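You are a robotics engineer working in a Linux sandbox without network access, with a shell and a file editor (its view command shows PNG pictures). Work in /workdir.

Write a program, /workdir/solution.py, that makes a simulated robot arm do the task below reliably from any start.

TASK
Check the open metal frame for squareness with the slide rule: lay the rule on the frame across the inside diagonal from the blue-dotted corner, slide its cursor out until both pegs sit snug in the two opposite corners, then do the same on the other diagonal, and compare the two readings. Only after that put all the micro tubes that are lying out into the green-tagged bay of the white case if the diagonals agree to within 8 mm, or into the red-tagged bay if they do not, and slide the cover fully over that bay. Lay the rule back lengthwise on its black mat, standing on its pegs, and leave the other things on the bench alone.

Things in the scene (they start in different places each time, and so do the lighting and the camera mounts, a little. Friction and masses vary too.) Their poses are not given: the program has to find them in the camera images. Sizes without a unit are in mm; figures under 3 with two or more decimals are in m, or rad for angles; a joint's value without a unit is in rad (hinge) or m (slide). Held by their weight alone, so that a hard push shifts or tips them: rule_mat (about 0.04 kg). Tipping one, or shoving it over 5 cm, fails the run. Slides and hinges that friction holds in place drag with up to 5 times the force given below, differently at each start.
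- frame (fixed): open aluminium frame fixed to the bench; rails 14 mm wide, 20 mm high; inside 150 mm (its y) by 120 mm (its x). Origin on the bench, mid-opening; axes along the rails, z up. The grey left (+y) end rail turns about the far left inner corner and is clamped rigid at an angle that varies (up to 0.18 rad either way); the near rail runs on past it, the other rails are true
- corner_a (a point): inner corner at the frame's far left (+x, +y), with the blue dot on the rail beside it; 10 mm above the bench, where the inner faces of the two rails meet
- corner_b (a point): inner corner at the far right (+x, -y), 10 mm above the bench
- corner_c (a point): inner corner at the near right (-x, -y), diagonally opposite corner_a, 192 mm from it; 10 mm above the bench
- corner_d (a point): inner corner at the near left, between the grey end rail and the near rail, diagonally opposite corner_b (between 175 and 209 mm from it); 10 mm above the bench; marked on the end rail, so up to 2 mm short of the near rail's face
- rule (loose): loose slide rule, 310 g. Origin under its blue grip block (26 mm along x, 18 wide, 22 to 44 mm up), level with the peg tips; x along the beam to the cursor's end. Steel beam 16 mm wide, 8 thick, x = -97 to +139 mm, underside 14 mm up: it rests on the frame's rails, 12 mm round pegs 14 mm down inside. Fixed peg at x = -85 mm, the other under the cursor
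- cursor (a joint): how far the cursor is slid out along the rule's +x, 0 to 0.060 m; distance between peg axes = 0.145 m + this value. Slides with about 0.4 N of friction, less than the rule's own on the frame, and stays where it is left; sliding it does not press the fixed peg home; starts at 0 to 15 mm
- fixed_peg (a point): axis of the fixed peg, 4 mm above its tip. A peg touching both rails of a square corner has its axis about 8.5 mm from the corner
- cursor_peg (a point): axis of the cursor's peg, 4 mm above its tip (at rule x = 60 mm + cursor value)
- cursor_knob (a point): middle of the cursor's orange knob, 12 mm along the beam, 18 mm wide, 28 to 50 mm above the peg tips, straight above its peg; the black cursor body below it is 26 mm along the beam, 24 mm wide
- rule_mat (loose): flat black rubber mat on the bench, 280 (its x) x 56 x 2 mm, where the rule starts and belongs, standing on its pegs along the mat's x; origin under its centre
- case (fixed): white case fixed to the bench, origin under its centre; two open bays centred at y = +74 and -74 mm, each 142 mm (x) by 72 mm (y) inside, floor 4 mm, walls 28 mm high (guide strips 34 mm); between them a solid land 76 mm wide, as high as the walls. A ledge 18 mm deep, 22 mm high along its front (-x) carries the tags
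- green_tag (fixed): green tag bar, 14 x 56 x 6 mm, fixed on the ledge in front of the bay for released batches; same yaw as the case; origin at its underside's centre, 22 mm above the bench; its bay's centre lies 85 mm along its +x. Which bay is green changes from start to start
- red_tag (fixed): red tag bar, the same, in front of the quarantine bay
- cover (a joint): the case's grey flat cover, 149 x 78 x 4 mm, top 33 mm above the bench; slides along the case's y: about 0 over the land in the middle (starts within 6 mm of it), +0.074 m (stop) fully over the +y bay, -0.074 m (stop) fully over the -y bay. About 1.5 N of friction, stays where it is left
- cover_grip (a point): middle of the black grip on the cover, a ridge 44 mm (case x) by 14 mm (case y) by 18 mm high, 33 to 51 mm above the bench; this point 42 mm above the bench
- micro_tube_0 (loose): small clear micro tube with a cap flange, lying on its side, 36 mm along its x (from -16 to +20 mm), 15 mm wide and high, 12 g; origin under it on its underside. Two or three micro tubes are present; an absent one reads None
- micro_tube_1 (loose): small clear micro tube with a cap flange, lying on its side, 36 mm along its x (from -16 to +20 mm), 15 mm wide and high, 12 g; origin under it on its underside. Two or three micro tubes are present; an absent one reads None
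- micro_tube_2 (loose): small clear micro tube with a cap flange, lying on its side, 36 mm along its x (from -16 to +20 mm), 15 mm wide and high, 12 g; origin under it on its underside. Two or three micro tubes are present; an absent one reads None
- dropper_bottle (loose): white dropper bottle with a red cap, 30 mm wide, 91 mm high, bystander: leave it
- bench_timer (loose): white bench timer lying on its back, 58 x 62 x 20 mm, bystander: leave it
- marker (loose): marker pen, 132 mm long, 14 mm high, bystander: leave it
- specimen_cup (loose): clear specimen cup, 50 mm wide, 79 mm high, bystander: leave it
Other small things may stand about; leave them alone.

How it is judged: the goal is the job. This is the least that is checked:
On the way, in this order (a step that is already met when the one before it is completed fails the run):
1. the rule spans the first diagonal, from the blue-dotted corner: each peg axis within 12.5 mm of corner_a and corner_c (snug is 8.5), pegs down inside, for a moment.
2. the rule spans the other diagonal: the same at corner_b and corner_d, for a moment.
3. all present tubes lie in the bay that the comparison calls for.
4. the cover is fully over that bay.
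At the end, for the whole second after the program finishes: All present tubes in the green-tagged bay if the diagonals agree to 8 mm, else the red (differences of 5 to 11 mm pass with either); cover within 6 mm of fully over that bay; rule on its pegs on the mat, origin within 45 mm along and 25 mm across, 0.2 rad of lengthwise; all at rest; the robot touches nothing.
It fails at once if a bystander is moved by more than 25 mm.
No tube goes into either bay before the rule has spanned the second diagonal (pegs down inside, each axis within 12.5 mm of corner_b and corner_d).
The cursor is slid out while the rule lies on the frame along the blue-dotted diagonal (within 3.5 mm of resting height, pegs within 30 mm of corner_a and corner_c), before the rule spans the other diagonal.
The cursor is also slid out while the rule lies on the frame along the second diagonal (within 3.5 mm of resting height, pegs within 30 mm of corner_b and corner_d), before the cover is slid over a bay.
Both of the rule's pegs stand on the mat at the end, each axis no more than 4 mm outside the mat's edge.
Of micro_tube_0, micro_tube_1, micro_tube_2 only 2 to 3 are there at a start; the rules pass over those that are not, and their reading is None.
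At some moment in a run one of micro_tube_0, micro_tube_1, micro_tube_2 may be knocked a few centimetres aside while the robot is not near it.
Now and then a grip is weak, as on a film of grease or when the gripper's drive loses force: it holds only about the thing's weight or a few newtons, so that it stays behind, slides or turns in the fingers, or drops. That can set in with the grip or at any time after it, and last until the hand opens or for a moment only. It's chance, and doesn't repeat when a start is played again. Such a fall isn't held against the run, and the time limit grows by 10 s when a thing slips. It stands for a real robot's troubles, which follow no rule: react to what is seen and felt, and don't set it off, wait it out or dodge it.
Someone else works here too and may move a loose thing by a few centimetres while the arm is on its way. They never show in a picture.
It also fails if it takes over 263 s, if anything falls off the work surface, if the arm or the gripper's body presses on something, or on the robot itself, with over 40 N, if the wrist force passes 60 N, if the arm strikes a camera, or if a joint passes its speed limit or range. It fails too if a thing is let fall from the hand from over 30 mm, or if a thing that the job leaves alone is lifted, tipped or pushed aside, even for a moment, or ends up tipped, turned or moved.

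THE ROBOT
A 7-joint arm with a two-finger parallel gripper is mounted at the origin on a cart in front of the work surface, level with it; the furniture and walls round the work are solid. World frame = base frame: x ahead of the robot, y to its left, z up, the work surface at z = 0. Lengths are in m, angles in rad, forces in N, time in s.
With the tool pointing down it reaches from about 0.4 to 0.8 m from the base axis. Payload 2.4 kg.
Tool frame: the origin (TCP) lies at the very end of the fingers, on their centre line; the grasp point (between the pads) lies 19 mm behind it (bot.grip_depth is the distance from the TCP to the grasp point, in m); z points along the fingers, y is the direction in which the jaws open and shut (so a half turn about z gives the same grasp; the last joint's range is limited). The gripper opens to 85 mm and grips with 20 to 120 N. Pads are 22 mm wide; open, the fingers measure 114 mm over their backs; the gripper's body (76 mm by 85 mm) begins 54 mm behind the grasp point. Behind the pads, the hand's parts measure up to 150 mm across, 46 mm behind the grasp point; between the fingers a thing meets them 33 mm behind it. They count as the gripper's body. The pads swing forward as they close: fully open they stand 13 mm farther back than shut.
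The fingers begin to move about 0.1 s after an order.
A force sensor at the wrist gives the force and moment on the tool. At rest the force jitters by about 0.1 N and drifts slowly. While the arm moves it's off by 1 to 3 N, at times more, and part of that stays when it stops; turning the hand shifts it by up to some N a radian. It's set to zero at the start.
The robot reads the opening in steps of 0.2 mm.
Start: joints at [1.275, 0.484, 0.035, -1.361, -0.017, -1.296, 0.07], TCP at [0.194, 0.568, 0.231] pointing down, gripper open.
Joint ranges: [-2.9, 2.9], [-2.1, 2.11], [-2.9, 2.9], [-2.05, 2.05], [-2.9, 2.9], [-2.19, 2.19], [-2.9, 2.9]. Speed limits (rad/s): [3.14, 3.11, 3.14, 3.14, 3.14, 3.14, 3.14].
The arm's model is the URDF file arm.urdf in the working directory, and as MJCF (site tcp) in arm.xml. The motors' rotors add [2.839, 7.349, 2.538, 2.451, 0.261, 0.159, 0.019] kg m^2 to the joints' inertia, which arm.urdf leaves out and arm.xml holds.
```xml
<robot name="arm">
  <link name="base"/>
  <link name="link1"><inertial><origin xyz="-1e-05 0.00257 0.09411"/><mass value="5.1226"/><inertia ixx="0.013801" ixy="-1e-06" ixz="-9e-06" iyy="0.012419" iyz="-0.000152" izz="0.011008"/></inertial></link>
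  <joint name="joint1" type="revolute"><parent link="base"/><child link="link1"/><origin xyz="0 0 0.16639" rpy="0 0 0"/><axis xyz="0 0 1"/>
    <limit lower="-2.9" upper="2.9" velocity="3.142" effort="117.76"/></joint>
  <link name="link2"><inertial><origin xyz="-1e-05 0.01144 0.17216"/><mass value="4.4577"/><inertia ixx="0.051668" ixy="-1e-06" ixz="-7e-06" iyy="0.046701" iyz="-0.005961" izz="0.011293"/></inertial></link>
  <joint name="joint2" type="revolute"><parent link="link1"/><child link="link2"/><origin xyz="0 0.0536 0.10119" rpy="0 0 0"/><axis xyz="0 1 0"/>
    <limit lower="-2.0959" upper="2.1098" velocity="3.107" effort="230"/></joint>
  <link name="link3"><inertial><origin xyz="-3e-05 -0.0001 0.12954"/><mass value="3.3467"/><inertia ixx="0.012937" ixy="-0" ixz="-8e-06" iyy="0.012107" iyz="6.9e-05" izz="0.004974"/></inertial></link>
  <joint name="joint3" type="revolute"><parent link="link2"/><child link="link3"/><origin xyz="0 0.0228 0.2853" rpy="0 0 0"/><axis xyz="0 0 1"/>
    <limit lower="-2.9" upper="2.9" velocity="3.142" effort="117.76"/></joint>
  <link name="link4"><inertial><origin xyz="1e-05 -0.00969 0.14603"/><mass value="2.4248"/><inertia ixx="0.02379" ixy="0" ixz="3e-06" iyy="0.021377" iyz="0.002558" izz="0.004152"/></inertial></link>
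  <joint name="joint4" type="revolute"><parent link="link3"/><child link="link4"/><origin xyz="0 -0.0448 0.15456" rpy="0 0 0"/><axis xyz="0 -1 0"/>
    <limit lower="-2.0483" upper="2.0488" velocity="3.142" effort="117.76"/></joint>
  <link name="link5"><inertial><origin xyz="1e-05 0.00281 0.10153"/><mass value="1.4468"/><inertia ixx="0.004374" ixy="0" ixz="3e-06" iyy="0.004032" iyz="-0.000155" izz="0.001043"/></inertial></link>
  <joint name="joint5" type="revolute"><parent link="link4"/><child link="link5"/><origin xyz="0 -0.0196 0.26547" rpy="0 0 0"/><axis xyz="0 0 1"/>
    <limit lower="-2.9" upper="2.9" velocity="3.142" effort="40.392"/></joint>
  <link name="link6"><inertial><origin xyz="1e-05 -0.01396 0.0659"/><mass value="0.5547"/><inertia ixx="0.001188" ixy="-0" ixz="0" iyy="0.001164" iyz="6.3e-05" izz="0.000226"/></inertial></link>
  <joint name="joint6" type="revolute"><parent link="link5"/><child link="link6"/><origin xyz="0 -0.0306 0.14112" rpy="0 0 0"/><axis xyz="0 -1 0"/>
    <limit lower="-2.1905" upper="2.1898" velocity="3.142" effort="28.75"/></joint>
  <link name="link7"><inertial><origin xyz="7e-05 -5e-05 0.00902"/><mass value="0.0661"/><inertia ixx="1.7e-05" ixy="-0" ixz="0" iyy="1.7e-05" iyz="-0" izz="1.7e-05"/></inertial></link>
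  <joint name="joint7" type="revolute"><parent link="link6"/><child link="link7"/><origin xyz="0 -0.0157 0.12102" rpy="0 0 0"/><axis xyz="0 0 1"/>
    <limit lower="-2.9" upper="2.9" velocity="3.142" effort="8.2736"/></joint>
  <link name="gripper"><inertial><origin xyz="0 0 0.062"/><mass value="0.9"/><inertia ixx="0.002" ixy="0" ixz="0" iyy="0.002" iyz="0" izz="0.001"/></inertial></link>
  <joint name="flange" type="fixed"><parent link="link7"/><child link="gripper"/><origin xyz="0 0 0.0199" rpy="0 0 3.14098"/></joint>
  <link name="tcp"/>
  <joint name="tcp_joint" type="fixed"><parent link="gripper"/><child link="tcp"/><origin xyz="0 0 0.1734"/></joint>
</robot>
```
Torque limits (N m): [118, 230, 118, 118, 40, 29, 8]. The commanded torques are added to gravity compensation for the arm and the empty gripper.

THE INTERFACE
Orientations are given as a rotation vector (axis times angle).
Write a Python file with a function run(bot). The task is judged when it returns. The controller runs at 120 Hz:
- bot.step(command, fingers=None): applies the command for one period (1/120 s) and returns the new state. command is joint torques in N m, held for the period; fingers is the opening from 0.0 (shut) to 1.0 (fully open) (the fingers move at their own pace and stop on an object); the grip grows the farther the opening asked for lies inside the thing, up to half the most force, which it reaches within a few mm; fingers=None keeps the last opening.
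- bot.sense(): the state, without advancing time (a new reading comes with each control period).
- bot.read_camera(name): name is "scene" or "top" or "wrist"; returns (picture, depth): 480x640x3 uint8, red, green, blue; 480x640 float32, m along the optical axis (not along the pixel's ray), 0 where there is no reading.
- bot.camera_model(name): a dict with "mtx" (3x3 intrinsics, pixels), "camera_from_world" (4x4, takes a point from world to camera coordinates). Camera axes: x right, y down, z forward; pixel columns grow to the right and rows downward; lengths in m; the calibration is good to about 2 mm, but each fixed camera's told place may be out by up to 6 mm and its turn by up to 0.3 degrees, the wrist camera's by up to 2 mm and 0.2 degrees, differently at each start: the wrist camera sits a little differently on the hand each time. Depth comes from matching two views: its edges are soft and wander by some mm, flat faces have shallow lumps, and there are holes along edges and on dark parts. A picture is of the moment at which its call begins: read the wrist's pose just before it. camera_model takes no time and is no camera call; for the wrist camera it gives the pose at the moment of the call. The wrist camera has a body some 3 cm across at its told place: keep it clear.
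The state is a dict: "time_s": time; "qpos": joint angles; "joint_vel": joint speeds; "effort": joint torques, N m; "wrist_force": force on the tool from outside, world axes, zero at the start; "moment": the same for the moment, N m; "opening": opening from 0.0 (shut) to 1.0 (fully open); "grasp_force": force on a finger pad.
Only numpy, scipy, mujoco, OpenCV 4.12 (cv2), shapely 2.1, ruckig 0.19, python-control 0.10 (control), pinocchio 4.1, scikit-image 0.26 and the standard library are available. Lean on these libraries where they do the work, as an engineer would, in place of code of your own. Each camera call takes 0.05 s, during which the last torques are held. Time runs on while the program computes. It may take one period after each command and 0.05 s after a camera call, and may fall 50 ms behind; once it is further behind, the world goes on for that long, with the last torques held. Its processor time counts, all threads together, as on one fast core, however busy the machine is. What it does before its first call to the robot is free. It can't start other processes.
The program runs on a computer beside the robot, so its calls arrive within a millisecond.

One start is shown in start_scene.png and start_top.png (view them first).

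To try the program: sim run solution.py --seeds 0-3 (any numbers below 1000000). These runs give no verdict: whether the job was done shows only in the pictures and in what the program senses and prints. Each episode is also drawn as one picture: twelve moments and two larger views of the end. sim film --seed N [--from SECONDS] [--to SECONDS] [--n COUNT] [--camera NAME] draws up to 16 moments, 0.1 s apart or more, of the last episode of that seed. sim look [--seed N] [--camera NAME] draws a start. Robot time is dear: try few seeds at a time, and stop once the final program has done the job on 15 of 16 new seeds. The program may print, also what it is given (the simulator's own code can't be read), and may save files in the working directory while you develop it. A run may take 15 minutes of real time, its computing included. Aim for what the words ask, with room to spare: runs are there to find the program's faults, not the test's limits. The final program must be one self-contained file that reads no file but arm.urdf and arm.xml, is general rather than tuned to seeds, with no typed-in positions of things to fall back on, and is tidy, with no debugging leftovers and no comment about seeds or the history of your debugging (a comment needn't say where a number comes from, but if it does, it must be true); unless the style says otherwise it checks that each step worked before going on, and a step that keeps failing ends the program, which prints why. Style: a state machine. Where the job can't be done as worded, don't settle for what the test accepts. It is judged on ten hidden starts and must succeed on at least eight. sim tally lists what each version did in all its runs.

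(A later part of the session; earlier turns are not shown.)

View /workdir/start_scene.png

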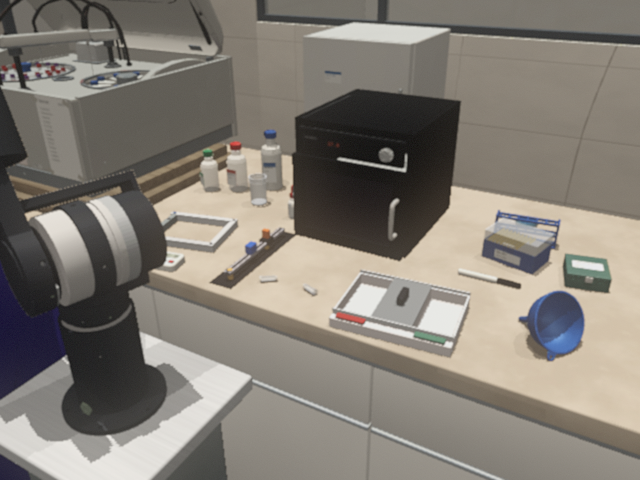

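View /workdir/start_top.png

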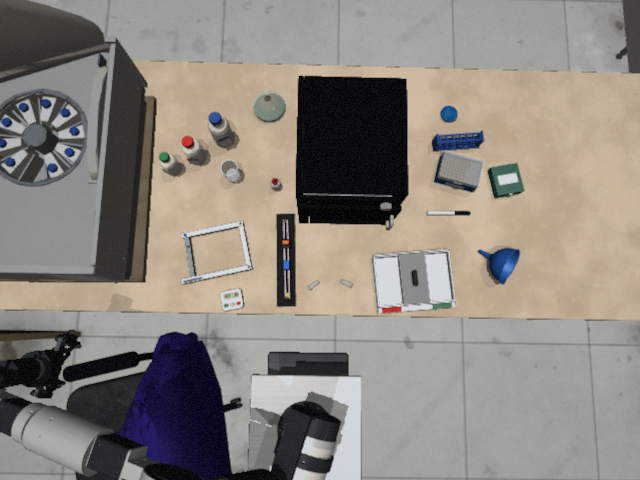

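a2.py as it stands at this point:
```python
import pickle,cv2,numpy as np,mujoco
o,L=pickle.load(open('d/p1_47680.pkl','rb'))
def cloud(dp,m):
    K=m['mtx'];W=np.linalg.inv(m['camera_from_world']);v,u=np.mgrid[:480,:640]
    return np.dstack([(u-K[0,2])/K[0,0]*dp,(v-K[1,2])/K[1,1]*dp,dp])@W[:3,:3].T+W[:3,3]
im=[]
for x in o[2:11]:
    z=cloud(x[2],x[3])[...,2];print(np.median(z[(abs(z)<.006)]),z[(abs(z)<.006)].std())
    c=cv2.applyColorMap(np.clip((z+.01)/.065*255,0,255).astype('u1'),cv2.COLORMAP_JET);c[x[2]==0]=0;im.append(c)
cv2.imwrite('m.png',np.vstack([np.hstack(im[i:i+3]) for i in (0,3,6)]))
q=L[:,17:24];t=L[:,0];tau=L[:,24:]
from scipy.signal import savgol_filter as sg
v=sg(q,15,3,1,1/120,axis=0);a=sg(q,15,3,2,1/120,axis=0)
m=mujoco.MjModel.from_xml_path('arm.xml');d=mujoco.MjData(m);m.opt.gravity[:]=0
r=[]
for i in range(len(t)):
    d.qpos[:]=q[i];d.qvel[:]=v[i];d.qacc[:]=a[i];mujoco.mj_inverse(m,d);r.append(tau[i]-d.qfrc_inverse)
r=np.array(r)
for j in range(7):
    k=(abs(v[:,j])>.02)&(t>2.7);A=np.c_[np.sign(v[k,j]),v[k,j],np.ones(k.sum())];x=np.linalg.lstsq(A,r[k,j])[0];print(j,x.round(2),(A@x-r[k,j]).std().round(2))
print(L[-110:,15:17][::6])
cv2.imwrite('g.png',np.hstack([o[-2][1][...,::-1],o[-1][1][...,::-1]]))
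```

```bash
cd /workdir; cat > solution.py <<'E'
"""Check a frame for squareness with a slide rule, then file the micro tubes accordingly.

The file has three layers: Arm (torque control, guarded and compliant motion), the find_*
functions (perception), and Job, a state machine whose states each return the next state.
Lengths are in m, angles in rad, forces in N. A hand pose is (x, y, z, yaw, pitch).
"""
import math
from collections import Counter, deque
from dataclasses import dataclass

import cv2
import mujoco
import numpy as np
from scipy.optimize import least_squares

DT = 1 / 120
JAW_SPAN = 0.085
FINGER_THICKNESS = 0.0145
PAD_WIDTH = 0.022

FRAME_HALF = np.array([0.060, 0.075])
RAIL_WIDTH, RAIL_HEIGHT = 0.014, 0.020
PEG_RADIUS, FIXED_PEG_X, CURSOR_PEG_X = 0.006, -0.085, 0.060
BLOCK_SIZE, BLOCK_TOP = (0.026, 0.018, 0.022), 0.044
KNOB_SIZE, KNOB_TOP = (0.012, 0.018, 0.022), 0.050
RULE_ON_FRAME_Z = 0.006
MAT_HALF, MAT_TOP = np.array([0.140, 0.028]), 0.002
BAY_Y, BAY_HALF, BAY_FLOOR = 0.074, np.array([0.071, 0.036]), 0.004
COVER_TOP, COVER_HALF_Y, TAG_TOP, TAG_X = 0.033, 0.039, 0.028, -0.085
TUBE_LENGTH, TUBE_AREA = 0.036, 4.2e-4
SQUARE_TOLERANCE = 0.008

SURVEY_Z = 0.20        # hand height for pictures of a whole object
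CLOSE_LOOK_Z = 0.125   # hand height for pictures of the rule
RULE_CARRY_Z = 0.030   # peg tips just clear of the rails
TUBE_CARRY_Z = 0.066   # fingertips just clear of the cover's grip
BLOCK_GRIP_Z = 0.020   # fingertips above the peg tips when holding the block
KNOB_GRIP_Z = 0.035    # the same when holding the knob
LEAN = -0.3            # pitch that pulls the wrist camera back from the furniture
SNUG = 0.002           # how far a peg may be seen from its seat


class StepFailed(Exception):
    """A step did not work; the machine carries on from the state `resume`."""

    def __init__(self, why, resume=None):
        super().__init__(why)
        self.resume = resume


# ---------------------------------------------------------------- geometry

def wrap(angle, period=2 * math.pi):
    return (angle + period / 2) % period - period / 2


def unit(angle):
    return np.array([math.cos(angle), math.sin(angle)])


def bearing(vector):
    return math.atan2(vector[1], vector[0])


def turn(angle):
    c, s = math.cos(angle), math.sin(angle)
    return np.array([[c, -s], [s, c]])


def attitude(yaw, pitch):
    """Axes (x ahead, z up) turned by yaw and then pitched nose down."""
    cy, sy, cp, sp = math.cos(yaw), math.sin(yaw), math.cos(pitch), math.sin(pitch)
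    return np.array([[cy * cp, -sy, cy * sp], [sy * cp, cy, sy * sp], [-sp, 0, cp]])


@dataclass
class Planar:
    """Position and heading of a thing on the bench."""
    xy: np.ndarray
    yaw: float

    def world(self, local):
        return self.xy + np.asarray(local) @ turn(self.yaw).T

    def local(self, world):
        return (np.asarray(world) - self.xy) @ turn(self.yaw)


@dataclass
class Frame(Planar):
    skew: float = 0.0   # angle of the end rail, positive when it swings outward

    def seat(self, corner):
        """Where a snug peg's axis stands in a corner, and the direction that presses it there."""
        far_or_near = 1 if corner in "ab" else -1
        normals = [(far_or_near, 0)]
        offsets = [FRAME_HALF[0]]
        if corner in "ad":
            normals.append((math.sin(self.skew), math.cos(self.skew)))
            offsets.append(FRAME_HALF @ normals[1])
        else:
            normals.append((0, -1))
            offsets.append(FRAME_HALF[1])
        axis = np.linalg.solve(normals, np.array(offsets) - PEG_RADIUS)
        return self.world(axis), self.yaw + bearing(np.sum(normals, axis=0))


@dataclass
class Rule(Planar):
    z: float = 0.0
    pitch: float = 0.0
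    cursor: float = 0.0

    def point(self, x, z=0.0):
        return np.r_[self.xy, self.z] + attitude(self.yaw, self.pitch) @ (x, 0, z)

    def pegs(self):
        return self.point(FIXED_PEG_X)[:2], self.point(CURSOR_PEG_X + self.cursor)[:2]


@dataclass
class Case(Planar):
    green_side: int = 1
    cover: float = 0.0

    def surface(self, xy):
        """Height of the bench or the case under points, erring high next to the case's edges."""
        x, y = np.moveaxis(self.local(xy), -1, 0)
        margin = 0.004
        height = np.zeros(x.shape)
        height[(x > -0.102) & (x < 0.088) & (abs(y) < 0.122)] = COVER_TOP
        in_bay = (abs(x) < BAY_HALF[0] - margin) & (abs(abs(y) - BAY_Y) < BAY_HALF[1] - margin)
        height[in_bay & (abs(y - self.cover) > COVER_HALF_Y + margin)] = BAY_FLOOR
        height[(abs(x) < 0.022 + margin) & (abs(y - self.cover) < 0.007 + margin)] = 0.052
        return height

    def holds(self, xy, side):
        return bool(np.all(abs(self.local(xy) - (0, side * BAY_Y)) < BAY_HALF))


@dataclass
class Tube(Planar):
    floor: float = 0.0   # height of what it lies on


# ---------------------------------------------------------------- arm

class Arm:
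    """Computed-torque control about a Cartesian goal, with the tool pointing down."""

    OMEGA = 22.0
    EXTRA_INERTIA = np.diag([0, 0, 0, 0, 0.05, 0.05, 0.03])
    COULOMB = np.array([1.7, 3.2, 2.0, 1.9, 0.55, 0.35, 0.10])
    VISCOUS = np.array([2.0, 4.5, 2.3, 2.0, 0.35, 0.25, 0.13])
    TORQUE_LIMIT = np.array([118, 230, 118, 118, 40, 29, 8.0])
    SOLVED_JOINTS = [0, 1, 3, 4, 5, 6]
    DAMPING = 700.0   # N per m/s of the compliant moves

    def __init__(self, bot):
        self.model = mujoco.MjModel.from_xml_path("arm.xml")
        self.data = mujoco.MjData(self.model)
        self.bot = bot
        self.state = bot.sense()
        self.q_ref = self.state["qpos"].copy()
        self.v_ref = np.zeros(7)
        self.integral = np.zeros(7)
        self.fingers = 1.0
        self.forces = deque([self.state["wrist_force"]], maxlen=16)
        self.force_zero = np.zeros(3)
        self.goal = self.pose()
        self.q_start = self.q_ref.copy()
        self.start_offset = self.q_start - self.solve(self.goal, self.q_start, rounds=6)
        self.q_solved = self.q_start - self.start_offset
        self.ticks = 0

    def kinematics(self, q):
        self.data.qpos[:] = q
        mujoco.mj_kinematics(self.model, self.data)
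        mujoco.mj_comPos(self.model, self.data)
        jacobian = np.zeros((6, 7))
        mujoco.mj_jacSite(self.model, self.data, jacobian[:3], jacobian[3:], 0)
        return self.data.site_xpos[0].copy(), self.data.site_xmat[0].reshape(3, 3).copy(), jacobian

    def pose(self):
        position, axes, _ = self.kinematics(self.state["qpos"])
        return np.r_[position, bearing(axes[:, 0]), -math.asin(axes[2, 0])]

    @staticmethod
    def swivel(xy):
        """Angle of joint 3: swinging the elbow out lets the hand come closer to the base."""
        s = min(max((0.60 - math.hypot(*xy)) / 0.24, 0.0), 1.0)
        return -0.95 * s * s * (3 - 2 * s)

    def wrist_can_turn_to(self, xy, yaw):
        return abs(bearing(xy) - yaw + 0.8 * self.swivel(xy) + 0.08) < 2.65

    def solve(self, pose, q, rounds=2):
        """Newton inverse kinematics. Inside the arm's reach the wrist leans away from the base."""
        q = q.copy()
        q[2] = self.swivel(pose[:2])
        lean = 0.02 * np.logaddexp(0, (0.375 - math.hypot(*pose[:2])) / 0.006)
        outward = bearing(pose)
        wanted = attitude(outward, lean) @ attitude(pose[3] - outward, pose[4]) * (1, -1, -1)
        for _ in range(rounds):
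            position, axes, jacobian = self.kinematics(q)
            e = wanted @ axes.T
            error = np.r_[pose[:3] - position, (e - e.T)[(2, 0, 1), (1, 2, 0)] / 2]
            q[self.SOLVED_JOINTS] += np.linalg.solve(jacobian[:, self.SOLVED_JOINTS], error)
        return q

    def tick(self, goal=None):
        if goal is not None:
            self.goal = np.array(goal, float)
        self.ticks += 1
        self.q_solved = self.solve(self.goal, self.q_solved)
        q_ref = self.q_solved + self.start_offset * math.exp(-(self.ticks * DT / 0.4) ** 2)
        v_ref = (q_ref - self.q_ref) / DT
        a_ref = np.clip((v_ref - self.v_ref) / DT, -8, 8)
        error = self.q_ref - self.state["qpos"]
        self.q_ref, self.v_ref = q_ref, v_ref

        self.data.qpos[:] = self.state["qpos"]
        mujoco.mj_forward(self.model, self.data)
        inertia = np.zeros((7, 7))
        mujoco.mj_fullM(self.model, self.data, inertia)
        gain = inertia + self.EXTRA_INERTIA
        spring = gain @ error * self.OMEGA ** 2
        damper = gain @ (v_ref - self.state["joint_vel"]) * 1.7 * self.OMEGA
        friction = self.COULOMB * np.tanh(v_ref / 0.01) + self.VISCOUS * v_ref
        self.integral = np.clip(self.integral + 4 * DT * spring, -0.1 * self.TORQUE_LIMIT, 0.1 * self.TORQUE_LIMIT)
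        torque = inertia @ a_ref + spring + damper + friction + self.integral
        self.state = self.bot.step(np.clip(torque, -self.TORQUE_LIMIT, self.TORQUE_LIMIT), self.fingers)
        self.forces.append(self.state["wrist_force"])

    def wait(self, seconds):
        for _ in range(round(seconds / DT)):
            self.tick()

    def tare(self):
        self.wait(0.25)
        self.force_zero = np.mean(self.forces, axis=0)

    def force(self):
        return np.mean(list(self.forces)[-3:], axis=0) - self.force_zero

    def move(self, pose, speed=0.3, stop=None):
        """Minimum-jerk straight move. Brakes and returns False once stop() is true."""
        start, delta = self.goal.copy(), np.asarray(pose) - self.goal
        distance, angle = np.linalg.norm(delta[:3]), max(abs(delta[3]), 2 * abs(delta[4]))
        duration = max(1.875 * distance / speed, math.sqrt(5.0 * distance), angle, math.sqrt(angle), 0.2)
        s, rate, braking = 0.0, 1.0, 0.0
        while s < 1 and rate > 0:
            if not braking and stop is not None and stop():
                braking = DT / (0.01 + 0.08 * abs(self.v_ref).max() + 0.5 * min(speed, 0.3) ** 2)
            rate -= braking
            s = min(s + max(rate, 0) * DT / duration, 1)
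            self.tick(start + delta * s ** 3 * (10 - 15 * s + 6 * s * s))
        return not braking

    def move_z(self, z, **options):
        return self.move(np.r_[self.goal[:2], z, self.goal[3:]], **options)

    def guarded(self, pose, speed=0.08, limit=8.0):
        """A move that stops, returning False, on meeting more than `limit` of force."""
        self.tare()
        return self.move(pose, speed, stop=lambda: np.linalg.norm(self.force()) > limit)

    def press(self, push, down=None, travel=0.012, speed=0.02, pivot=None):
        """Yield sideways while pushing with the horizontal force `push`, until the hand stands still.

        `down` is a downward force to keep up (None holds the height). With a `pivot` the hand
        turns as if on a rod hinged there. Returns False if nothing stopped it within `travel`.
        """
        start = self.goal.copy()
        wanted = np.r_[push, -(down or 0)]
        free = np.array([1, 1, down is not None])
        velocity, trail = np.zeros(3), deque(maxlen=24)
        for _ in range(round((2 + travel / 0.005) / DT)):
            command = free * (wanted + self.force()) / self.DAMPING
            command *= speed / max(speed, np.linalg.norm(command))
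            velocity += 0.35 * (command - velocity)
            goal = self.goal + np.r_[velocity * DT, 0, 0]
            if pivot is not None:
                goal[3] = start[3] + wrap(bearing(goal[:2] - pivot) - bearing(start[:2] - pivot))
            self.tick(goal)
            trail.append(goal[:3])
            if np.linalg.norm(goal[:3] - start[:3]) > travel:
                return False
            if len(trail) == trail.maxlen and np.linalg.norm(trail[-1] - trail[0]) < 0.0002:
                break
        return True

    def gap(self):
        return self.state["opening"] * JAW_SPAN

    def set_gap(self, gap, wait=True):
        self.fingers = gap / JAW_SPAN
        if wait:
            self.wait(0.25 + abs(self.gap() - gap) / 0.12)

    def grip(self, narrowest, widest):
        """Shut the fingers; True if they stand firmly on something of the expected width."""
        self.fingers = 0.0
        self.wait(0.4 + (self.gap() - narrowest) / 0.12)
        return narrowest < self.gap() < widest and self.state["grasp_force"] > 15

    def slip_watch(self):
        """A test that turns true when the present grip slackens or its width changes."""
        gap, force = self.gap(), self.state["grasp_force"]
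        return lambda: abs(self.gap() - gap) > 0.003 or self.state["grasp_force"] < 0.3 * force


# ---------------------------------------------------------------- perception

class View:
    """One colour and depth picture, with a world point for every pixel."""

    def __init__(self, picture, depth, mtx, world_from_camera):
        self.hsv = cv2.cvtColor(picture, cv2.COLOR_RGB2HSV)
        self.mtx, self.axes, self.eye = mtx, world_from_camera[:3, :3], world_from_camera[:3, 3].copy()
        u = ((np.arange(depth.shape[1]) - mtx[0, 2]) / mtx[0, 0]).astype(np.float32)
        v = ((np.arange(depth.shape[0]) - mtx[1, 2]) / mtx[1, 1]).astype(np.float32)
        self.points = cv2.transform(cv2.merge([depth * u, depth * v[:, None], depth]), world_from_camera[:3])
        self.seen = depth > 0
        self.pixel_area = (depth / mtx[0, 0]) ** 2
        self.z = np.where(self.seen, self.points[..., 2], np.float32(-1))

    def bench_height(self):
        z = self.z[::4, ::4]
        z = z[abs(z) < 0.008]
        return float(np.median(z)) if z.size > 200 else 0.0

    def project(self, points):
        image = (points - self.eye) @ self.axes @ self.mtx.T
        return (image[..., :2] / image[..., 2:]).astype(np.float32)

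    def on_plane(self, pixels, z):
        pixels = np.asarray(pixels, float)
        rays = np.concatenate([pixels, np.ones_like(pixels[..., :1])], -1) @ (self.axes @ np.linalg.inv(self.mtx)).T
        return (self.eye + rays * (z - self.eye[2]) / rays[..., 2:])[..., :2]

    def colour(self, name):
        ranges = {"blue": [((100, 110, 35), (120, 255, 255))],
                  "orange": [((4, 135, 70), (16, 255, 255))],
                  "red": [((0, 115, 35), (5, 255, 255)), ((172, 115, 35), (180, 255, 255))],
                  "green": [((48, 40, 30), (88, 255, 255))]}[name]
        return np.bitwise_or.reduce([cv2.inRange(self.hsv, low, high) for low, high in ranges])

    def patches(self, name, z, smallest, largest):
        """Patches of a colour with an area in range if they lie at height z: (xy, pixel indices)."""
        count, labels, stats, centres = cv2.connectedComponentsWithStats(self.colour(name))
        areas = stats[:, cv2.CC_STAT_AREA] * ((self.eye[2] - z) / self.mtx[0, 0]) ** 2
        found = []
        for i in range(1, count):
            if smallest < areas[i] < largest:
                left, top, width, height = stats[i, :4]
                rows, columns = np.nonzero(labels[top:top + height, left:left + width] == i)
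                found.append((self.on_plane(centres[i], z), (rows + top, columns + left)))
        return found

    def plan(self, image, centre, half, z, step):
        """`image` resampled on a square grid at height z; rows run along x, columns along y."""
        ticks = np.arange(-half, half + step / 2, step)
        x, y = np.meshgrid(centre[0] + ticks, centre[1] + ticks, indexing="ij")
        return cv2.remap(image, self.project(np.dstack([x, y, np.full_like(x, z)])), None, cv2.INTER_LINEAR)


def match_shape(plan, centre, step, shape, radius, yaws, breathe):
    """Best placement in a plan of shape(x, y), a map of weights: (Planar, score from 0 to 1)."""
    n = round(radius / step)
    grid = np.dstack(np.meshgrid(*[np.arange(-n, n + 1) * step] * 2, indexing="ij"))
    best = None
    for yaw in yaws:
        weights = shape(*np.moveaxis(grid @ turn(yaw), -1, 0)).astype(np.float32)
        _, score, _, (column, row) = cv2.minMaxLoc(cv2.matchTemplate(plan, weights, cv2.TM_CCORR))
        score /= weights[weights > 0].sum()
        if best is None or score > best[1]:
            best = Planar(centre + (np.array([row, column]) + n - (len(plan) - 1) / 2) * step, yaw), score
        breathe()
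    return best


def spot_frame(top, breathe):
    """Rough pose of the frame in the overhead picture: a low ridge round an empty rectangle."""
    def shape(x, y):
        out = np.maximum(abs(x) - FRAME_HALF[0], abs(y) - FRAME_HALF[1]) - RAIL_WIDTH / 2
        rail, beside = abs(out) < 0.007, (abs(out) > 0.014) & (out < 0.028)
        return rail / rail.sum() - beside / beside.sum()

    height = top.z - top.bench_height()
    ridge = np.where(abs(height) < 0.03, np.clip(height, 0, 0.012) / 0.012, 0).astype(np.float32)
    centre, step = np.array([0.55, 0.0]), 0.005
    plan = top.plan(ridge, centre, 0.6, RAIL_HEIGHT / 2, step)
    pose, score = match_shape(plan, centre, step, shape, 0.15, np.arange(-0.6, 0.61, 0.1), breathe)
    if score < 0.25:
        raise StepFailed("the frame is not in the overhead picture")
    return Frame(pose.xy, pose.yaw)


def find_frame(view, guess):
    """Fit the four rails' centre lines to the points on the rails' tops."""
    on_top = (abs(view.z - RAIL_HEIGHT) < 0.003).astype(np.float32)
    half, step = 0.13, 0.0007
    plan = view.plan(on_top, guess.xy, half, RAIL_HEIGHT, step)
    points = (guess.xy + np.argwhere(plan > 0.5) * step - half)[::7]

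    def misfit(p, points):
        x, y = Planar(p[:2], p[2]).local(points).T
        end = (x - FRAME_HALF[0]) * math.sin(p[3]) + (y - FRAME_HALF[1]) * math.cos(p[3])
        lines = np.array([x - FRAME_HALF[0], -x - FRAME_HALF[0], -y - FRAME_HALF[1], end]) - RAIL_WIDTH / 2
        nearest = abs(lines).argmin(axis=0)
        along = np.where(nearest < 2, np.maximum(-lines[2], 0) * np.maximum(-lines[3], 0), 1)
        clear_of_corners = (np.sort(abs(lines), axis=0)[1] > 0.018) & (along > 0) & (lines.max(axis=0) < 0.03)
        return np.take_along_axis(lines, nearest[None], 0)[0], nearest, clear_of_corners

    p = np.r_[guess.xy, guess.yaw, guess.skew]
    for band in (0.028, 0.014, 0.010):
        distance, rail, usable = misfit(p, points)
        usable &= abs(distance) < band
        if np.bincount(rail[usable], minlength=4).min() < 100:
            raise StepFailed("not all four rails of the frame are in view")
        inliers = points[usable]
        p = least_squares(lambda p: misfit(p, inliers)[0], p, x_scale=(1, 1, 10, 10), max_nfev=6).x
    if misfit(p, inliers)[0].std() > 0.005:
        raise StepFailed("the rails seen do not fit the frame")
    return Frame(p[:2], p[2], p[3])


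def rule_patches(view, z):
    """The blue block's and the orange knob's patches, for a rule at about height z."""
    pairs = [(block, knob) for block in view.patches("blue", z + BLOCK_TOP, 1.8e-4, 14e-4)
             for knob in view.patches("orange", z + KNOB_TOP, 0.6e-4, 10e-4)
             if 0.04 < np.linalg.norm(block[0] - knob[0]) < 0.135]
    if not pairs:
        raise StepFailed("the rule is not in view")
    return max(pairs, key=lambda pair: len(pair[0][1][0]) * len(pair[1][1][0]))


def spot_rule(top):
    (block, _), (knob, _) = rule_patches(top, 0)
    return Rule(block, bearing(knob - block))


def box_top(view, pixels, size, yaw):
    """Middle of the top of a coloured box: the place where its outline matches the patch."""
    z = view.z[pixels]
    z = z[(z > 0) & (z < np.percentile(z, 90) + 0.003)]
    if z.size < 20:
        raise StepFailed("no depth on the rule")
    top = np.median(z[z > z.max() - 0.006])
    corners = np.array([(*turn(yaw) @ (i * size[0], j * size[1]), k * size[2])
                        for i in (-0.5, 0.5) for j in (-0.5, 0.5) for k in (-1, 0)])
    seen = view.on_plane((pixels[1].mean(), pixels[0].mean()), top)
    xy = seen.copy()
    for _ in range(3):
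        m = cv2.moments(cv2.convexHull(view.project(corners + np.r_[xy, top])))
        xy += seen - view.on_plane((m["m10"] / m["m00"], m["m01"] / m["m00"]), top)
    return np.r_[xy, top]


def find_rule(view, z=0.0):
    (block_xy, block_pixels), (knob_xy, knob_pixels) = rule_patches(view, z)
    rows, columns = np.hstack([block_pixels, knob_pixels])
    whole = rows.min() > 0 and 0 < columns.min() and columns.max() < view.z.shape[1] - 1
    yaw = bearing(knob_xy - block_xy)
    block = box_top(view, block_pixels, BLOCK_SIZE, yaw)
    span = box_top(view, knob_pixels, KNOB_SIZE, yaw) - block
    length = math.sqrt(span @ span - (KNOB_TOP - BLOCK_TOP) ** 2)
    yaw = bearing(span)
    pitch = math.atan2(KNOB_TOP - BLOCK_TOP, length) - math.atan2(span[2], math.hypot(*span[:2]))
    pitch = pitch if abs(pitch) > 0.025 else 0.0
    origin = block - attitude(yaw, pitch)[:, 2] * BLOCK_TOP
    return Rule(origin[:2], yaw, origin[2], pitch, length - CURSOR_PEG_X), whole


def find_mat(view, guess, breathe):
    """The dark rectangle on the bench near `guess`."""
    def shape(x, y):
        out = np.maximum(abs(x) - MAT_HALF[0], abs(y) - MAT_HALF[1])
        return np.clip(-out / 0.002, -1, 1) * (out < 0.012)

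    value = view.hsv[..., 2].astype(np.float32)
    bench = np.percentile(value[::4, ::4][abs(view.z[::4, ::4]) < 0.005], 70)
    dark = np.clip((0.47 - value / bench) / 0.08, -1, 1)
    dark[view.z > 0.008] = 0
    dark[view.seen & (view.z < -0.01)] = -1
    step = 0.0025
    plan = view.plan(dark, guess.xy, 0.22, MAT_TOP, step)
    pose, score = match_shape(plan, guess.xy, step, shape, 0.16, guess.yaw + np.arange(-0.24, 0.25, 0.02), breathe)
    if score < 0.35:
        raise StepFailed("the mat is not in view")
    return pose


def spot_case(view):
    """The case's pose from its two tags."""
    pairs = [(green, red) for green, _ in view.patches("green", TAG_TOP, 2.5e-4, 14e-4)
             for red, _ in view.patches("red", TAG_TOP, 2.5e-4, 14e-4)
             if abs(np.linalg.norm(green - red) - 2 * BAY_Y) < 0.012]
    if len(pairs) != 1:
        raise StepFailed("the case's two tags are not in view")
    green, red = pairs[0]
    side = 1 if green[1] > red[1] else -1
    yaw = bearing(side * (green - red)) - math.pi / 2
    return Case((green + red) / 2 - TAG_X * unit(yaw), yaw, side)


def find_case(view):
    """The case's pose from its tags, and its x and the cover's travel from the cover's grip."""
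    case = spot_case(view)
    x, y = case.local(view.points[abs(view.z - 0.050) < 0.005][:, :2]).T
    grip = (abs(x) < 0.035) & (abs(y) < BAY_Y + 0.015)
    if grip.sum() < 100:
        raise StepFailed("the cover's grip is not in view")
    case.xy = case.world((np.percentile(x[grip], (3, 97)).mean(), 0))
    case.cover = np.percentile(y[grip], (5, 95)).mean()
    return case


def split_into_tubes(xy, count):
    """Fit `count` tube axes to the points of one blob: a list of (centre, yaw)."""
    def axis(points):
        yaw = bearing(np.linalg.eigh(np.cov(points.T))[1][:, 1])
        ends = np.percentile(Planar(points.mean(axis=0), yaw).local(points), (2, 98), axis=0)
        return Planar(points.mean(axis=0), yaw).world((ends[:, 0].mean(), 0)), yaw

    def distances(axes):
        local = np.array([abs(Planar(*a).local(xy)) for a in axes])
        return np.hypot(np.maximum(local[..., 0] - (TUBE_LENGTH / 2 - 0.005), 0), local[..., 1])

    if count == 1:
        return [axis(xy)]
    xy = xy[::max(len(xy) // 300, 1)]
    fits = []
    for angle in np.arange(6) * math.pi / 6:
        groups = np.array_split(xy[np.argsort(xy @ unit(angle))], count)
        for _ in range(4):
            axes = [axis(group) for group in groups]
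            nearest = distances(axes).argmin(axis=0)
            groups = [xy[nearest == i] for i in range(count)]
            if min(map(len, groups)) < 10:
                break
        fits.append((np.mean(distances(axes).min(axis=0) ** 2), axes))
    return min(fits, key=lambda fit: fit[0])[1]


def find_tubes(view, case):
    """Pale, tube-sized bumps on the bench or on the case."""
    candidates = (view.z > 0.0065) & (view.z < 0.06)
    height = np.zeros_like(view.z)
    height[candidates] = view.z[candidates] - case.surface(view.points[candidates][:, :2])
    raised = cv2.morphologyEx((height > 0.0062).astype(np.uint8), cv2.MORPH_CLOSE, np.ones((3, 3), np.uint8))
    hidden = (view.z > 0.06).astype(np.uint8)
    hidden[[0, -1]] = hidden[:, [0, -1]] = 1
    hidden = cv2.dilate(hidden, np.ones((7, 7), np.uint8))
    count, labels, stats, _ = cv2.connectedComponentsWithStats(raised)
    tubes = []
    for i in range(1, count):
        left, top, width, tall, size = stats[i]
        if not 120 < size < 12000:
            continue
        rows, columns = np.nonzero(labels[top:top + tall, left:left + width] == i)
        blob = rows + top, columns + left
        if hidden[blob].any():
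            continue
        blob = tuple(index[height[blob] > 0] for index in blob)
        xy = view.points[blob][:, :2]
        how_many = round(view.pixel_area[blob].sum() / TUBE_AREA)
        length = max(cv2.minAreaRect(xy * 1000)[1]) / 1000
        pale = np.median(view.hsv[blob][:, 1]) < 75
        low = 0.009 < np.percentile(height[blob], 95) < 0.0175
        if pale and low and 1 <= how_many <= 3 and 0.026 < length < min(0.045 * how_many, 0.08):
            for centre, yaw in split_into_tubes(xy, how_many):
                tubes.append(Tube(centre, yaw, float(case.surface(centre[None])[0])))
    return tubes


def finger_room(points, place, gap):
    """Distance from the two fingers, `gap` apart at `place`, to the nearest of the points."""
    x, y = abs(place.local(points)).T
    beside = abs(y - (gap + FINGER_THICKNESS) / 2) - FINGER_THICKNESS / 2
    return np.maximum(x - PAD_WIDTH / 2, beside).min(initial=0.02)


def standing_near(view, xy, floor):
    """Plan positions of whatever stands on `floor` within a hand's reach of xy."""
    points = view.points[(view.z > floor + 0.006) & (view.z < 0.06)][::3, :2]
    return points[np.linalg.norm(points - xy, axis=1) < 0.09]


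# ---------------------------------------------------------------- the job

class Job:
    """The state machine. Each state checks its own outcome and returns the next state."""

    DIAGONALS = (("c", "a"), ("d", "b"))   # corners for the fixed peg and the cursor's peg
    MAX_FAILURES = 5

    def __init__(self, bot):
        self.bot = bot
        self.arm = Arm(bot)
        self.camera_shift = np.zeros(3)   # correction to the wrist camera's place, in hand axes
        self.furniture = None
        self.frame = self.rule = self.mat = self.case = None
        self.in_hand = None               # the held rule's origin in hand axes, and its pitch there
        self.readings = []
        self.bay_side = None
        self.tube_count = 0
        self.tube = self.slot = self.tube_grasp = None
        self.cover_shut = False

    def run(self):
        state, failures = self.survey, Counter()
        while state is not None:
            try:
                state = state()
            except StepFailed as failure:
                name = state.__name__
                failures[name] += 1
                self.say(f"{name}: {failure}")
                if failures[name] >= self.MAX_FAILURES:
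                    self.say(f"giving up, because {name} failed {failures[name]} times")
                    return
                state = failure.resume or state

    # ------------------------------------------------------------ helpers

    def say(self, text):
        print(f"[{self.arm.state['time_s']:5.1f} s] {text}")

    def look(self, camera="wrist"):
        self.arm.wait(0.2)
        model = self.bot.camera_model(camera)
        world_from_camera = np.linalg.inv(model["camera_from_world"])
        if camera == "wrist":
            world_from_camera[:3, 3] += attitude(*self.arm.goal[3:]) @ self.camera_shift
        view = View(*self.bot.read_camera(camera), model["mtx"], world_from_camera)
        self.arm.wait(0.05)
        return view

    def travel(self, xy, z, yaw, pitch=0.0):
        """Go somewhere with an empty hand, rising clear of the things on the bench first."""
        if self.arm.goal[2] < 0.06:
            self.arm.move_z(0.075)
        self.arm.move((*xy, z, yaw, pitch))

    def look_down_on(self, xy, yaw=0.0):
        self.arm.set_gap(JAW_SPAN, wait=False)
        self.travel(xy - 0.035 * unit(yaw), SURVEY_Z, yaw)
        return self.look()

    def let_go(self, gap):
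        self.arm.set_gap(gap)
        self.arm.move_z(self.arm.goal[2] + 0.04)

    def reach_in(self, pose, gap, what, resume=None):
        """Bring the open fingers down round something, feeling for obstacles."""
        self.arm.set_gap(gap, wait=False)
        self.arm.move(np.r_[pose[:2], pose[2] + 0.034, pose[3:]])
        if not self.arm.guarded(pose):
            self.arm.move_z(pose[2] + 0.045)
            raise StepFailed(f"the fingers met something on the way down to {what}", resume)

    def locate_rule(self):
        """Look at the rule from right above its block, following it if it has been moved."""
        for _ in range(4):
            aim = self.rule
            self.arm.set_gap(0.06, wait=False)
            self.travel(aim.world((0.012, 0)), CLOSE_LOOK_Z, aim.yaw)
            try:
                self.rule, whole = find_rule(self.look())
            except StepFailed:
                self.rule, whole = find_rule(self.look_down_on(aim.xy, aim.yaw))
                continue
            if whole and np.linalg.norm(self.rule.xy - aim.xy) < 0.015 and abs(self.rule.yaw - aim.yaw) < 0.15:
                if self.rule.z < -0.008:
                    raise StepFailed("the rule has fallen on its side")
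                return self.rule
        raise StepFailed("no clear view of the rule")

    def hand_for_rule(self, xy, z, yaw):
        """Hand pose that puts the held rule, level, at the given place."""
        offset, pitch = self.in_hand
        return np.r_[np.r_[xy, z] - attitude(yaw, -pitch) @ offset, yaw, -pitch]

    def check_rule_in_hand(self):
        """Measure how the rule sits in the fingers; False if it has slid or turned in them."""
        hand = self.arm.goal
        try:
            rule, _ = find_rule(self.look(), hand[2] - BLOCK_GRIP_Z)
        except StepFailed:
            return False
        offset = (rule.point(0) - hand[:3]) @ attitude(*hand[3:])
        pitch = rule.pitch - hand[4]
        self.in_hand = offset * (1, 0, 1), pitch
        return abs(offset[0]) < 0.008 and abs(offset[2] + BLOCK_GRIP_Z) < 0.004 and abs(pitch) < 0.06

    def abandon_rule(self, why):
        """Lower the rule until it is supported, if it is still between the fingers, and let go."""
        arm = self.arm
        self.rule = Rule(arm.goal[:2].copy(), arm.goal[3])
        if arm.gap() > 0.008:
            arm.guarded(np.r_[arm.goal[:2], BLOCK_GRIP_Z, arm.goal[3:]], speed=0.04, limit=6.0)
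        self.let_go(0.04)
        raise StepFailed(why, self.fetch_rule)

    def carry_rule(self, xy, z, yaw):
        """Carry the rule over a place and lower it to just above height z there."""
        slipping = self.arm.slip_watch()
        if not (self.arm.move(self.hand_for_rule(xy, RULE_CARRY_Z, yaw), 0.2, slipping) and self.check_rule_in_hand()):
            self.abandon_rule("the rule slipped while it was carried")
        self.arm.move(self.hand_for_rule(xy, RULE_CARRY_Z, yaw))
        if not self.arm.guarded(self.hand_for_rule(xy, z + 0.002, yaw), speed=0.04, limit=6.0):
            self.abandon_rule("the rule met something on the way down")
        self.arm.tare()

    def seats(self):
        """The seats of the fixed peg and the cursor's peg on the diagonal now being measured."""
        return [self.frame.seat(corner) for corner in self.DIAGONALS[len(self.readings)]]

    def press_into_corner(self, direction, **options):
        """Push a peg along either rail in turn, so that friction cannot hold it short of the corner."""
        return all(self.arm.press(force * unit(direction + side), **options)
                   for force, side in ((7, 0), (7, 0.5), (7, -0.5), (5, 0)))

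    def take_knob(self, resume):
        rule = self.rule
        self.reach_in(np.r_[rule.point(CURSOR_PEG_X + rule.cursor, KNOB_GRIP_Z), rule.yaw, LEAN],
                      0.034, "the knob", resume)
        self.arm.tare()
        if not self.arm.grip(0.015, 0.021):
            self.let_go(0.034)
            raise StepFailed("no firm grip on the knob", resume)

    # ------------------------------------------------------------ states: finding things

    def survey(self):
        top = self.look("top")
        self.frame = spot_frame(top, self.arm.tick)
        self.rule = spot_rule(top)
        self.mat = find_mat(top, self.rule, self.arm.tick)
        self.case = spot_case(top)
        points = np.vstack([v.points[::3, ::3][v.seen[::3, ::3]] for v in (top, self.look("scene"))])
        self.furniture = points[(points[:, 0] > 0.4) & (points[:, 0] < 0.8) & (points[:, 2] > 0.08)]
        return self.swing_in

    def swing_in(self):
        """Draw the hand in before crossing the bench's edge, clear of the machines standing there."""
        heading = 0.75 * bearing(self.arm.goal)
        self.arm.move((*0.45 * unit(heading), self.arm.goal[2], heading, 0), speed=0.4)
        return self.map_frame

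    def map_frame(self):
        """Measure the frame from two hand headings; their disagreement calibrates the wrist camera."""
        yaws, fits = (0.9, -0.9), []
        for yaw in yaws:
            view = self.look_down_on(self.frame.xy, yaw)
            self.camera_shift[2] -= view.bench_height()
            view.z -= view.bench_height()
            self.frame = find_frame(view, self.frame)
            fits.append(self.frame)
        shift = np.linalg.solve(turn(yaws[0]) - turn(yaws[1]), fits[1].xy - fits[0].xy)
        if np.linalg.norm(shift) > 0.008 or abs(fits[0].yaw - fits[1].yaw) > 0.02:
            raise StepFailed("the two views of the frame disagree")
        self.camera_shift[:2] += shift
        self.frame = Frame(fits[0].xy + turn(yaws[0]) @ shift,
                           np.mean([f.yaw for f in fits]), np.mean([f.skew for f in fits]))
        return self.fetch_rule

    # ------------------------------------------------------------ states: measuring a diagonal

    def fetch_rule(self):
        arm, rule = self.arm, self.locate_rule()
        self.reach_in(np.r_[rule.point(0, BLOCK_GRIP_Z), rule.yaw, rule.pitch], 0.040, "the rule's block")
        if not arm.grip(0.015, 0.021):
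            self.let_go(0.04)
            raise StepFailed("no firm grip on the rule's block")
        slipping = arm.slip_watch()
        self.in_hand = np.array([0, 0, -BLOCK_GRIP_Z]), 0.0
        lifted = self.hand_for_rule(rule.world((0.002, 0)), max(RULE_CARRY_Z, rule.z + 0.012), rule.yaw)
        if not (arm.move(lifted, 0.08, slipping) and self.check_rule_in_hand()):
            self.abandon_rule("the rule slipped as it was lifted")
        return self.stow_rule if self.cover_shut else self.lay_rule

    def lay_rule(self):
        """Lower the pegs into the frame and press the fixed peg home in its corner."""
        arm = self.arm
        (home, into_corner), (far_seat, _) = self.seats()
        yaw = bearing(far_seat - home)
        slack = np.linalg.norm(far_seat - home) - (CURSOR_PEG_X - FIXED_PEG_X + self.rule.cursor)
        if slack < 0.006:
            self.abandon_rule("the cursor is too far out for this diagonal")
        seated = home - FIXED_PEG_X * unit(yaw)
        self.carry_rule(seated + min(slack / 2, 0.008) * unit(yaw), RULE_ON_FRAME_Z, yaw)
        pressed = self.press_into_corner(into_corner) and arm.press(2 * unit(into_corner), down=4.0)
        self.let_go(0.034)
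        self.rule = Rule(seated, yaw)
        if not pressed:
            raise StepFailed("the fixed peg did not come up against its corner", self.fetch_rule)
        return self.slide_out

    def slide_out(self):
        """Slide the cursor out until its peg is snug, bearing down so that the rule stays put."""
        arm, rule = self.arm, self.locate_rule()
        (home, _), (far_seat, into_corner) = self.seats()
        fixed_peg, cursor_peg = rule.pegs()
        if np.linalg.norm(fixed_peg - home) > SNUG or abs(rule.z - RULE_ON_FRAME_Z) > 0.003 or rule.pitch:
            raise StepFailed("the rule does not lie with its fixed peg home", self.slide_in)
        self.take_knob(self.slide_out)
        arm.press((0, 0), down=3.0)
        way = (far_seat - cursor_peg) @ unit(rule.yaw) - 0.003
        arm.move(arm.goal + np.r_[way * unit(rule.yaw), 0, 0, 0], 0.04, lambda: np.linalg.norm(arm.force()[:2]) > 10)
        self.press_into_corner(into_corner, down=3.0, pivot=fixed_peg)
        arm.press(1.5 * unit(into_corner), down=1.0, pivot=fixed_peg)
        self.let_go(0.034)
        return self.take_reading

    def take_reading(self):
        rule = self.locate_rule()
        gaps = [np.linalg.norm(peg - seat) for peg, (seat, _) in zip(rule.pegs(), self.seats())]
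        if max(gaps) > SNUG or abs(rule.z - RULE_ON_FRAME_Z) > 0.003:
            raise StepFailed(f"the pegs are {gaps[0] * 1e3:.1f} and {gaps[1] * 1e3:.1f} mm from their seats",
                             self.slide_out)
        self.readings.append(CURSOR_PEG_X - FIXED_PEG_X + rule.cursor)
        self.say(f"diagonal {len(self.readings)}: {self.readings[-1] * 1e3:.1f} mm between the pegs, "
                 f"which are {gaps[0] * 1e3:.1f} and {gaps[1] * 1e3:.1f} mm from their seats")
        return self.slide_in

    def slide_in(self):
        """Run the cursor back, so that the rule lifts out freely and fits the next diagonal."""
        arm, rule = self.arm, self.locate_rule()
        if rule.cursor > 0.006:
            self.take_knob(self.slide_in)
            arm.press((0, 0), down=3.0)
            arm.move(arm.goal - np.r_[(rule.cursor - 0.002) * unit(rule.yaw), 0, 0, 0], 0.05,
                     lambda: np.linalg.norm(arm.force()[:2]) > 10)
            self.let_go(0.034)
            if self.locate_rule().cursor > 0.006:
                raise StepFailed("the cursor did not go back")
        return self.fetch_rule if len(self.readings) < 2 else self.compare

    def compare(self):
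        difference = abs(self.readings[0] - self.readings[1])
        square = difference <= SQUARE_TOLERANCE
        self.bay_side = self.case.green_side if square else -self.case.green_side
        self.say(f"the readings differ by {difference * 1e3:.1f} mm: {'green' if square else 'red'} bay")
        return self.take_stock

    # ------------------------------------------------------------ states: filing the tubes

    def take_stock(self):
        """Count the tubes in the bay and out of it; choose the next one and a free place for it."""
        view = self.look_down_on(self.case.xy, self.case.yaw)
        case = self.case = find_case(view)
        tubes = find_tubes(view, case)
        filed = [t for t in tubes if case.holds(t.xy, self.bay_side)]
        bay_y = self.bay_side * BAY_Y
        clutter = standing_near(view, case.world((0, bay_y)), BAY_FLOOR)
        clutter = clutter[case.surface(clutter) == BAY_FLOOR]
        slots = [Planar(case.world((x, bay_y + 0.002 * self.bay_side)), case.yaw - math.pi / 2)
                 for x in (-0.036, 0.002, 0.036, -0.018, 0.018)]
        self.slot = max(slots, key=lambda s: abs(s.local(clutter)[:, 1]).min(initial=0.028))

        view = self.look_down_on((case.xy + self.mat.xy) / 2 + 0.05 * unit(case.yaw + math.pi / 2))
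        seen = find_tubes(view, case)
        seen += [t for t in tubes if all(np.linalg.norm(t.xy - s.xy) > 0.01 for s in seen)]
        lying_out = [t for t in seen if not case.holds(t.xy, self.bay_side)]
        self.tube_count = min(max(self.tube_count, len(filed) + len(lying_out), 2), 3)
        self.say(f"{len(filed)} tubes in the bay, {len(lying_out)} lying out")
        if lying_out:
            self.tube = max(lying_out, key=lambda t: self.plan_tube_grasp(view, t)[0])
            self.tube_grasp = self.plan_tube_grasp(view, self.tube)[1:]
            return self.pick_tube
        if len(filed) < self.tube_count:
            raise StepFailed(f"only {len(filed)} of {self.tube_count} tubes are accounted for")
        return self.shut_cover

    def plan_tube_grasp(self, view, tube):
        """The roomiest way to take a tube: (merit, hand pose, finger gap)."""
        points = standing_near(view, tube.xy, tube.floor)
        points = points[np.any(abs(tube.local(points)) > (0.022, 0.0095), axis=1)]
        furniture = self.furniture[np.linalg.norm(self.furniture[:, :2] - tube.xy, axis=1) < 0.2]
        across = [(0.0, shift, gap, 0.1 * abs(shift) + 0.15 * (0.034 - gap))
                  for shift in (0, -0.006, 0.006) for gap in (0.034, 0.027, 0.021)]
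        end_to_end = [(math.pi / 2, 0, 0.047, 0.007)]
        options = []
        for quarter, shift, gap, drawback in across + end_to_end:
            xy = tube.world((shift, 0))
            room = min(finger_room(points, Planar(xy, tube.yaw + quarter), gap), 0.004)
            for yaw in wrap(tube.yaw + quarter, math.pi) + np.array([-math.pi, 0, math.pi]):
                if not self.arm.wrist_can_turn_to(xy, yaw):
                    continue
                for pitch in (0.0, -0.2):
                    z = tube.floor + 0.0025 - PAD_WIDTH / 2 * pitch
                    camera = np.r_[xy, z] + attitude(yaw, pitch) @ (0.074, 0.011, 0.143)
                    camera_room = np.linalg.norm(furniture - camera, axis=1).min(initial=0.04)
                    merit = room - drawback + camera_room + 0.01 * pitch - 0.0002 * abs(yaw - self.slot.yaw)
                    options.append((merit, np.r_[xy, z, yaw, pitch], gap))
            self.arm.tick()
        return max(options, key=lambda option: option[0])

    def pick_tube(self):
        arm = self.arm
        pose, gap = self.tube_grasp
        for _ in range(3):
            arm.set_gap(0.06, wait=False)
            self.travel(pose[:2] - 0.015 * unit(pose[3]), pose[2] + 0.08, *pose[3:])
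            view = self.look()
            near = [t for t in find_tubes(view, self.case) if not self.case.holds(t.xy, self.bay_side)]
            if not near:
                raise StepFailed("the tube is no longer where it was seen", self.take_stock)
            self.tube = min(near, key=lambda t: np.linalg.norm(t.xy - self.tube.xy))
            aim = pose
            _, pose, gap = self.plan_tube_grasp(view, self.tube)
            if np.linalg.norm(pose[:2] - aim[:2]) < 0.012:
                break
        if abs(pose[3] - arm.goal[3]) > 0.3:
            arm.move(np.r_[pose[:2], arm.goal[2], pose[3:]])
        self.reach_in(pose, gap, "the tube", self.take_stock)
        if not arm.grip(0.007, gap - 0.003):
            self.let_go(gap)
            raise StepFailed("no firm grip on the tube", self.pick_tube)
        return self.file_tube

    def file_tube(self):
        arm = self.arm
        slipping = arm.slip_watch()
        width, (_, _, grip_z, _, pitch) = arm.gap(), arm.goal
        above = np.r_[self.slot.xy, TUBE_CARRY_Z, self.slot.yaw, pitch]
        if not (arm.move_z(TUBE_CARRY_Z, speed=0.15, stop=slipping) and arm.move(above, stop=slipping)):
            if arm.gap() > 0.005:
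                floor = self.case.surface(arm.goal[None, :2])[0]
                arm.guarded(np.r_[arm.goal[:2], floor + 0.004, arm.goal[3:]], limit=5.0)
            self.let_go(width + 0.010)
            raise StepFailed("the tube slipped", self.take_stock)
        release_z = BAY_FLOOR + grip_z - self.tube.floor + 0.001
        arm.guarded(np.r_[above[:2], release_z, above[3:]], speed=0.1, limit=6.0)
        self.let_go(width + 0.009)
        return self.take_stock

    def shut_cover(self):
        arm, case = self.arm, self.case
        grip = case.world((0, case.cover))
        self.travel(grip, 0.10, case.yaw, LEAN)
        self.reach_in(np.r_[grip, COVER_TOP + 0.0055, case.yaw, LEAN], 0.034, "the cover's grip", self.check_cover)
        arm.tare()
        if arm.grip(0.011, 0.017):
            towards_bay = self.bay_side * unit(case.yaw + math.pi / 2)
            arm.press(16 * towards_bay, down=0.0, travel=BAY_Y - self.bay_side * case.cover + 0.006, speed=0.025)
            arm.press(3 * towards_bay, down=0.0)
        self.let_go(0.034)
        return self.check_cover

    def check_cover(self):
        self.case = find_case(self.look_down_on(self.case.xy, self.case.yaw))
        short = BAY_Y - self.bay_side * self.case.cover
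        if short > 0.003:
            raise StepFailed(f"the cover is {short * 1e3:.0f} mm short of its stop", self.shut_cover)
        self.cover_shut = True
        return self.find_place_for_rule

    # ------------------------------------------------------------ states: putting the rule back

    def find_place_for_rule(self):
        self.mat = find_mat(self.look_down_on(self.mat.xy, self.mat.yaw), self.mat, self.arm.tick)
        return self.fetch_rule

    def stow_rule(self):
        self.carry_rule(self.mat.xy, MAT_TOP, self.mat.yaw)
        self.arm.press((0, 0), down=3.5)
        self.let_go(0.04)
        self.rule = Rule(self.mat.xy, self.mat.yaw)
        return self.check_rule_stowed

    def check_rule_stowed(self):
        view = self.look_down_on(self.mat.xy, self.mat.yaw)
        self.mat = find_mat(view, self.mat, self.arm.tick)
        self.rule, _ = find_rule(view)
        along, across = abs(self.mat.local(self.rule.xy))
        if (along > 0.025 or across > 0.012 or abs(wrap(self.rule.yaw - self.mat.yaw)) > 0.1
                or abs(self.rule.z - MAT_TOP) > 0.005):
            raise StepFailed("the rule does not stand on the middle of its mat", self.fetch_rule)
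        self.say(f"done: the rule stands {along * 1e3:.0f} mm along and {across * 1e3:.0f} mm across the mat's middle")
        return None


def run(bot):
    cv2.setNumThreads(1)
    Job(bot).run()
E
cat > dev_tail.py <<'E'

# ---- dev instrumentation
import pickle as _pk, traceback as _tb
_LOG=[];_VIEWS=[];_EV=[]
_tick=Arm.tick
def _t(self,goal=None):
    _tick(self,goal); s=self.state
    _LOG.append(np.r_[s['time_s'],self.goal,s['wrist_force']-self.force_zero,s['moment'],s['opening']*85,s['grasp_force'],s['qpos']])
Arm.tick=_t
_vi=View.__init__
def _v(self,*a):
    _VIEWS.append((_LOG[-1][0],)+a); _vi(self,*a)
View.__init__=_v
def _wrapf(n,fmt):
    f=globals()[n]
    def g(*a,**k):
        r=f(*a,**k); _EV.append('%.1f v%d %s %s'%(_LOG[-1][0],len(_VIEWS)-1,n,fmt(r))); return r
    globals()[n]=g
np.set_printoptions(precision=4,suppress=True,legacy='1.25')
import re as _re
_f=lambda r:_re.sub(r'(\.\d{4})\d+',r'\1',str(r))
for _n in ['find_rule','find_frame','find_mat','find_case','find_tubes','spot_frame']: _wrapf(_n,_f)
_ch=Job.check_rule_in_hand
def _c(self):
    r=_ch(self); _EV.append('   inhand %s %s goal %s'%(r,_f(self.in_hand),self.arm.goal)); return r
Job.check_rule_in_hand=_c
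_pr=Arm.press
def _p(self,*a,**k):
    t=_LOG[-1][0];r=_pr(self,*a,**k); _EV.append('   press %.1f+%.1f %s pose %s F %s'%(t,_LOG[-1][0]-t,r,self.pose(),self.force().round(1))); return r
Arm.press=_p
_sy=Job.say
def _s(self,t): _EV.append('SAY '+t); _sy(self,t)
Job.say=_s
def run(bot):
    cv2.setNumThreads(1)
    j=Job(bot)
    try: j.run()
    finally:
        tag='%06d'%(int(_VIEWS[0][1].sum())%1000000)
        _EV.append('shift %s frame %s'%(j.camera_shift,_f(j.frame)))
        if j.frame is not None:
            d=[np.linalg.norm(j.frame.seat(a)[0]-j.frame.seat(b)[0])*1e3 for a,b in Job.DIAGONALS]
            L=np.array(_LOG);print('tag',tag,'expected %.1f %.1f'%tuple(d),'shift',(j.camera_shift*1e3).round(1),'minq4 %.2f maxq7 %.2f'%(L[:,17].min(),abs(L[:,20]).max()))
        open('d/r_%s.txt'%tag,'w').write('\n'.join(_EV))
        _pk.dump((_VIEWS,np.array(_LOG)),open('d/r_%s.pkl'%tag,'wb'))
E
cat > t0.py <<'E'
import pickle,glob,time,numpy as np
from solution import *
np.set_printoptions(precision=4,suppress=True,legacy='1.25')
V=lambda p,d,m:View(p,d,m['mtx'],np.linalg.inv(m['camera_from_world']))
import solution
ms=solution.match_shape
def g(*a):
    r=ms(*a);print('   score %.2f'%r[1],end='');return r
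solution.match_shape=g
b=lambda:None
for f in sorted(glob.glob('d/s_*')):
    v=V(*pickle.load(open(f,'rb'))['top']);t=time.time()
    fr=spot_frame(v,b);r=spot_rule(v);m=find_mat(v,r,b);c=spot_case(v)
    print(fr.xy,round(fr.yaw,2),r.xy,round(r.yaw,2),m.xy,round(m.yaw,2),c.xy,round(c.yaw,2),c.green_side,round(time.time()-t,3))
o,L=pickle.load(open('d/p1_47680.pkl','rb'));vs=[V(*x[1:4]) for x in o]
print(L[[400,800],[8,8]],L[[400,800],23])
fr=spot_frame(vs[0],b);print(fr)
for i in(2,3,4):t=time.time();print(find_frame(vs[i],fr),time.time()-t)
for i in(5,6,7,9):t=time.time();print(find_rule(vs[i]),time.time()-t);print(find_mat(vs[i],find_rule(vs[i])[0],b))
c=find_case(vs[10]);print(c,spot_case(vs[10]),spot_case(vs[0]))
for i in(2,5,6,7,8,9,10):t=time.time();print(i,find_tubes(vs[i],c),time.time()-t)
E
python t0.py
```

```text
   score 0.53   score 0.77[0.505 0.305] -0.2 [0.4691 0.0742] 0.01 [0.4941 0.0767] 0.01 [ 0.4606 -0.3202] 0.06 1 0.073
   score 0.65   score 0.31
Traceback (most recent call last):
  File "/workdir/t0.py", line 13, in <module>
    fr=spot_frame(v,b);r=spot_rule(v);m=find_mat(v,r,b);c=spot_case(v)
                                        ~~~~~~~~^^^^^^^
  File "/workdir/solution.py", line 491, in find_mat
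    raise StepFailed("the mat is not in view")
solution.StepFailed: the mat is not in view
```

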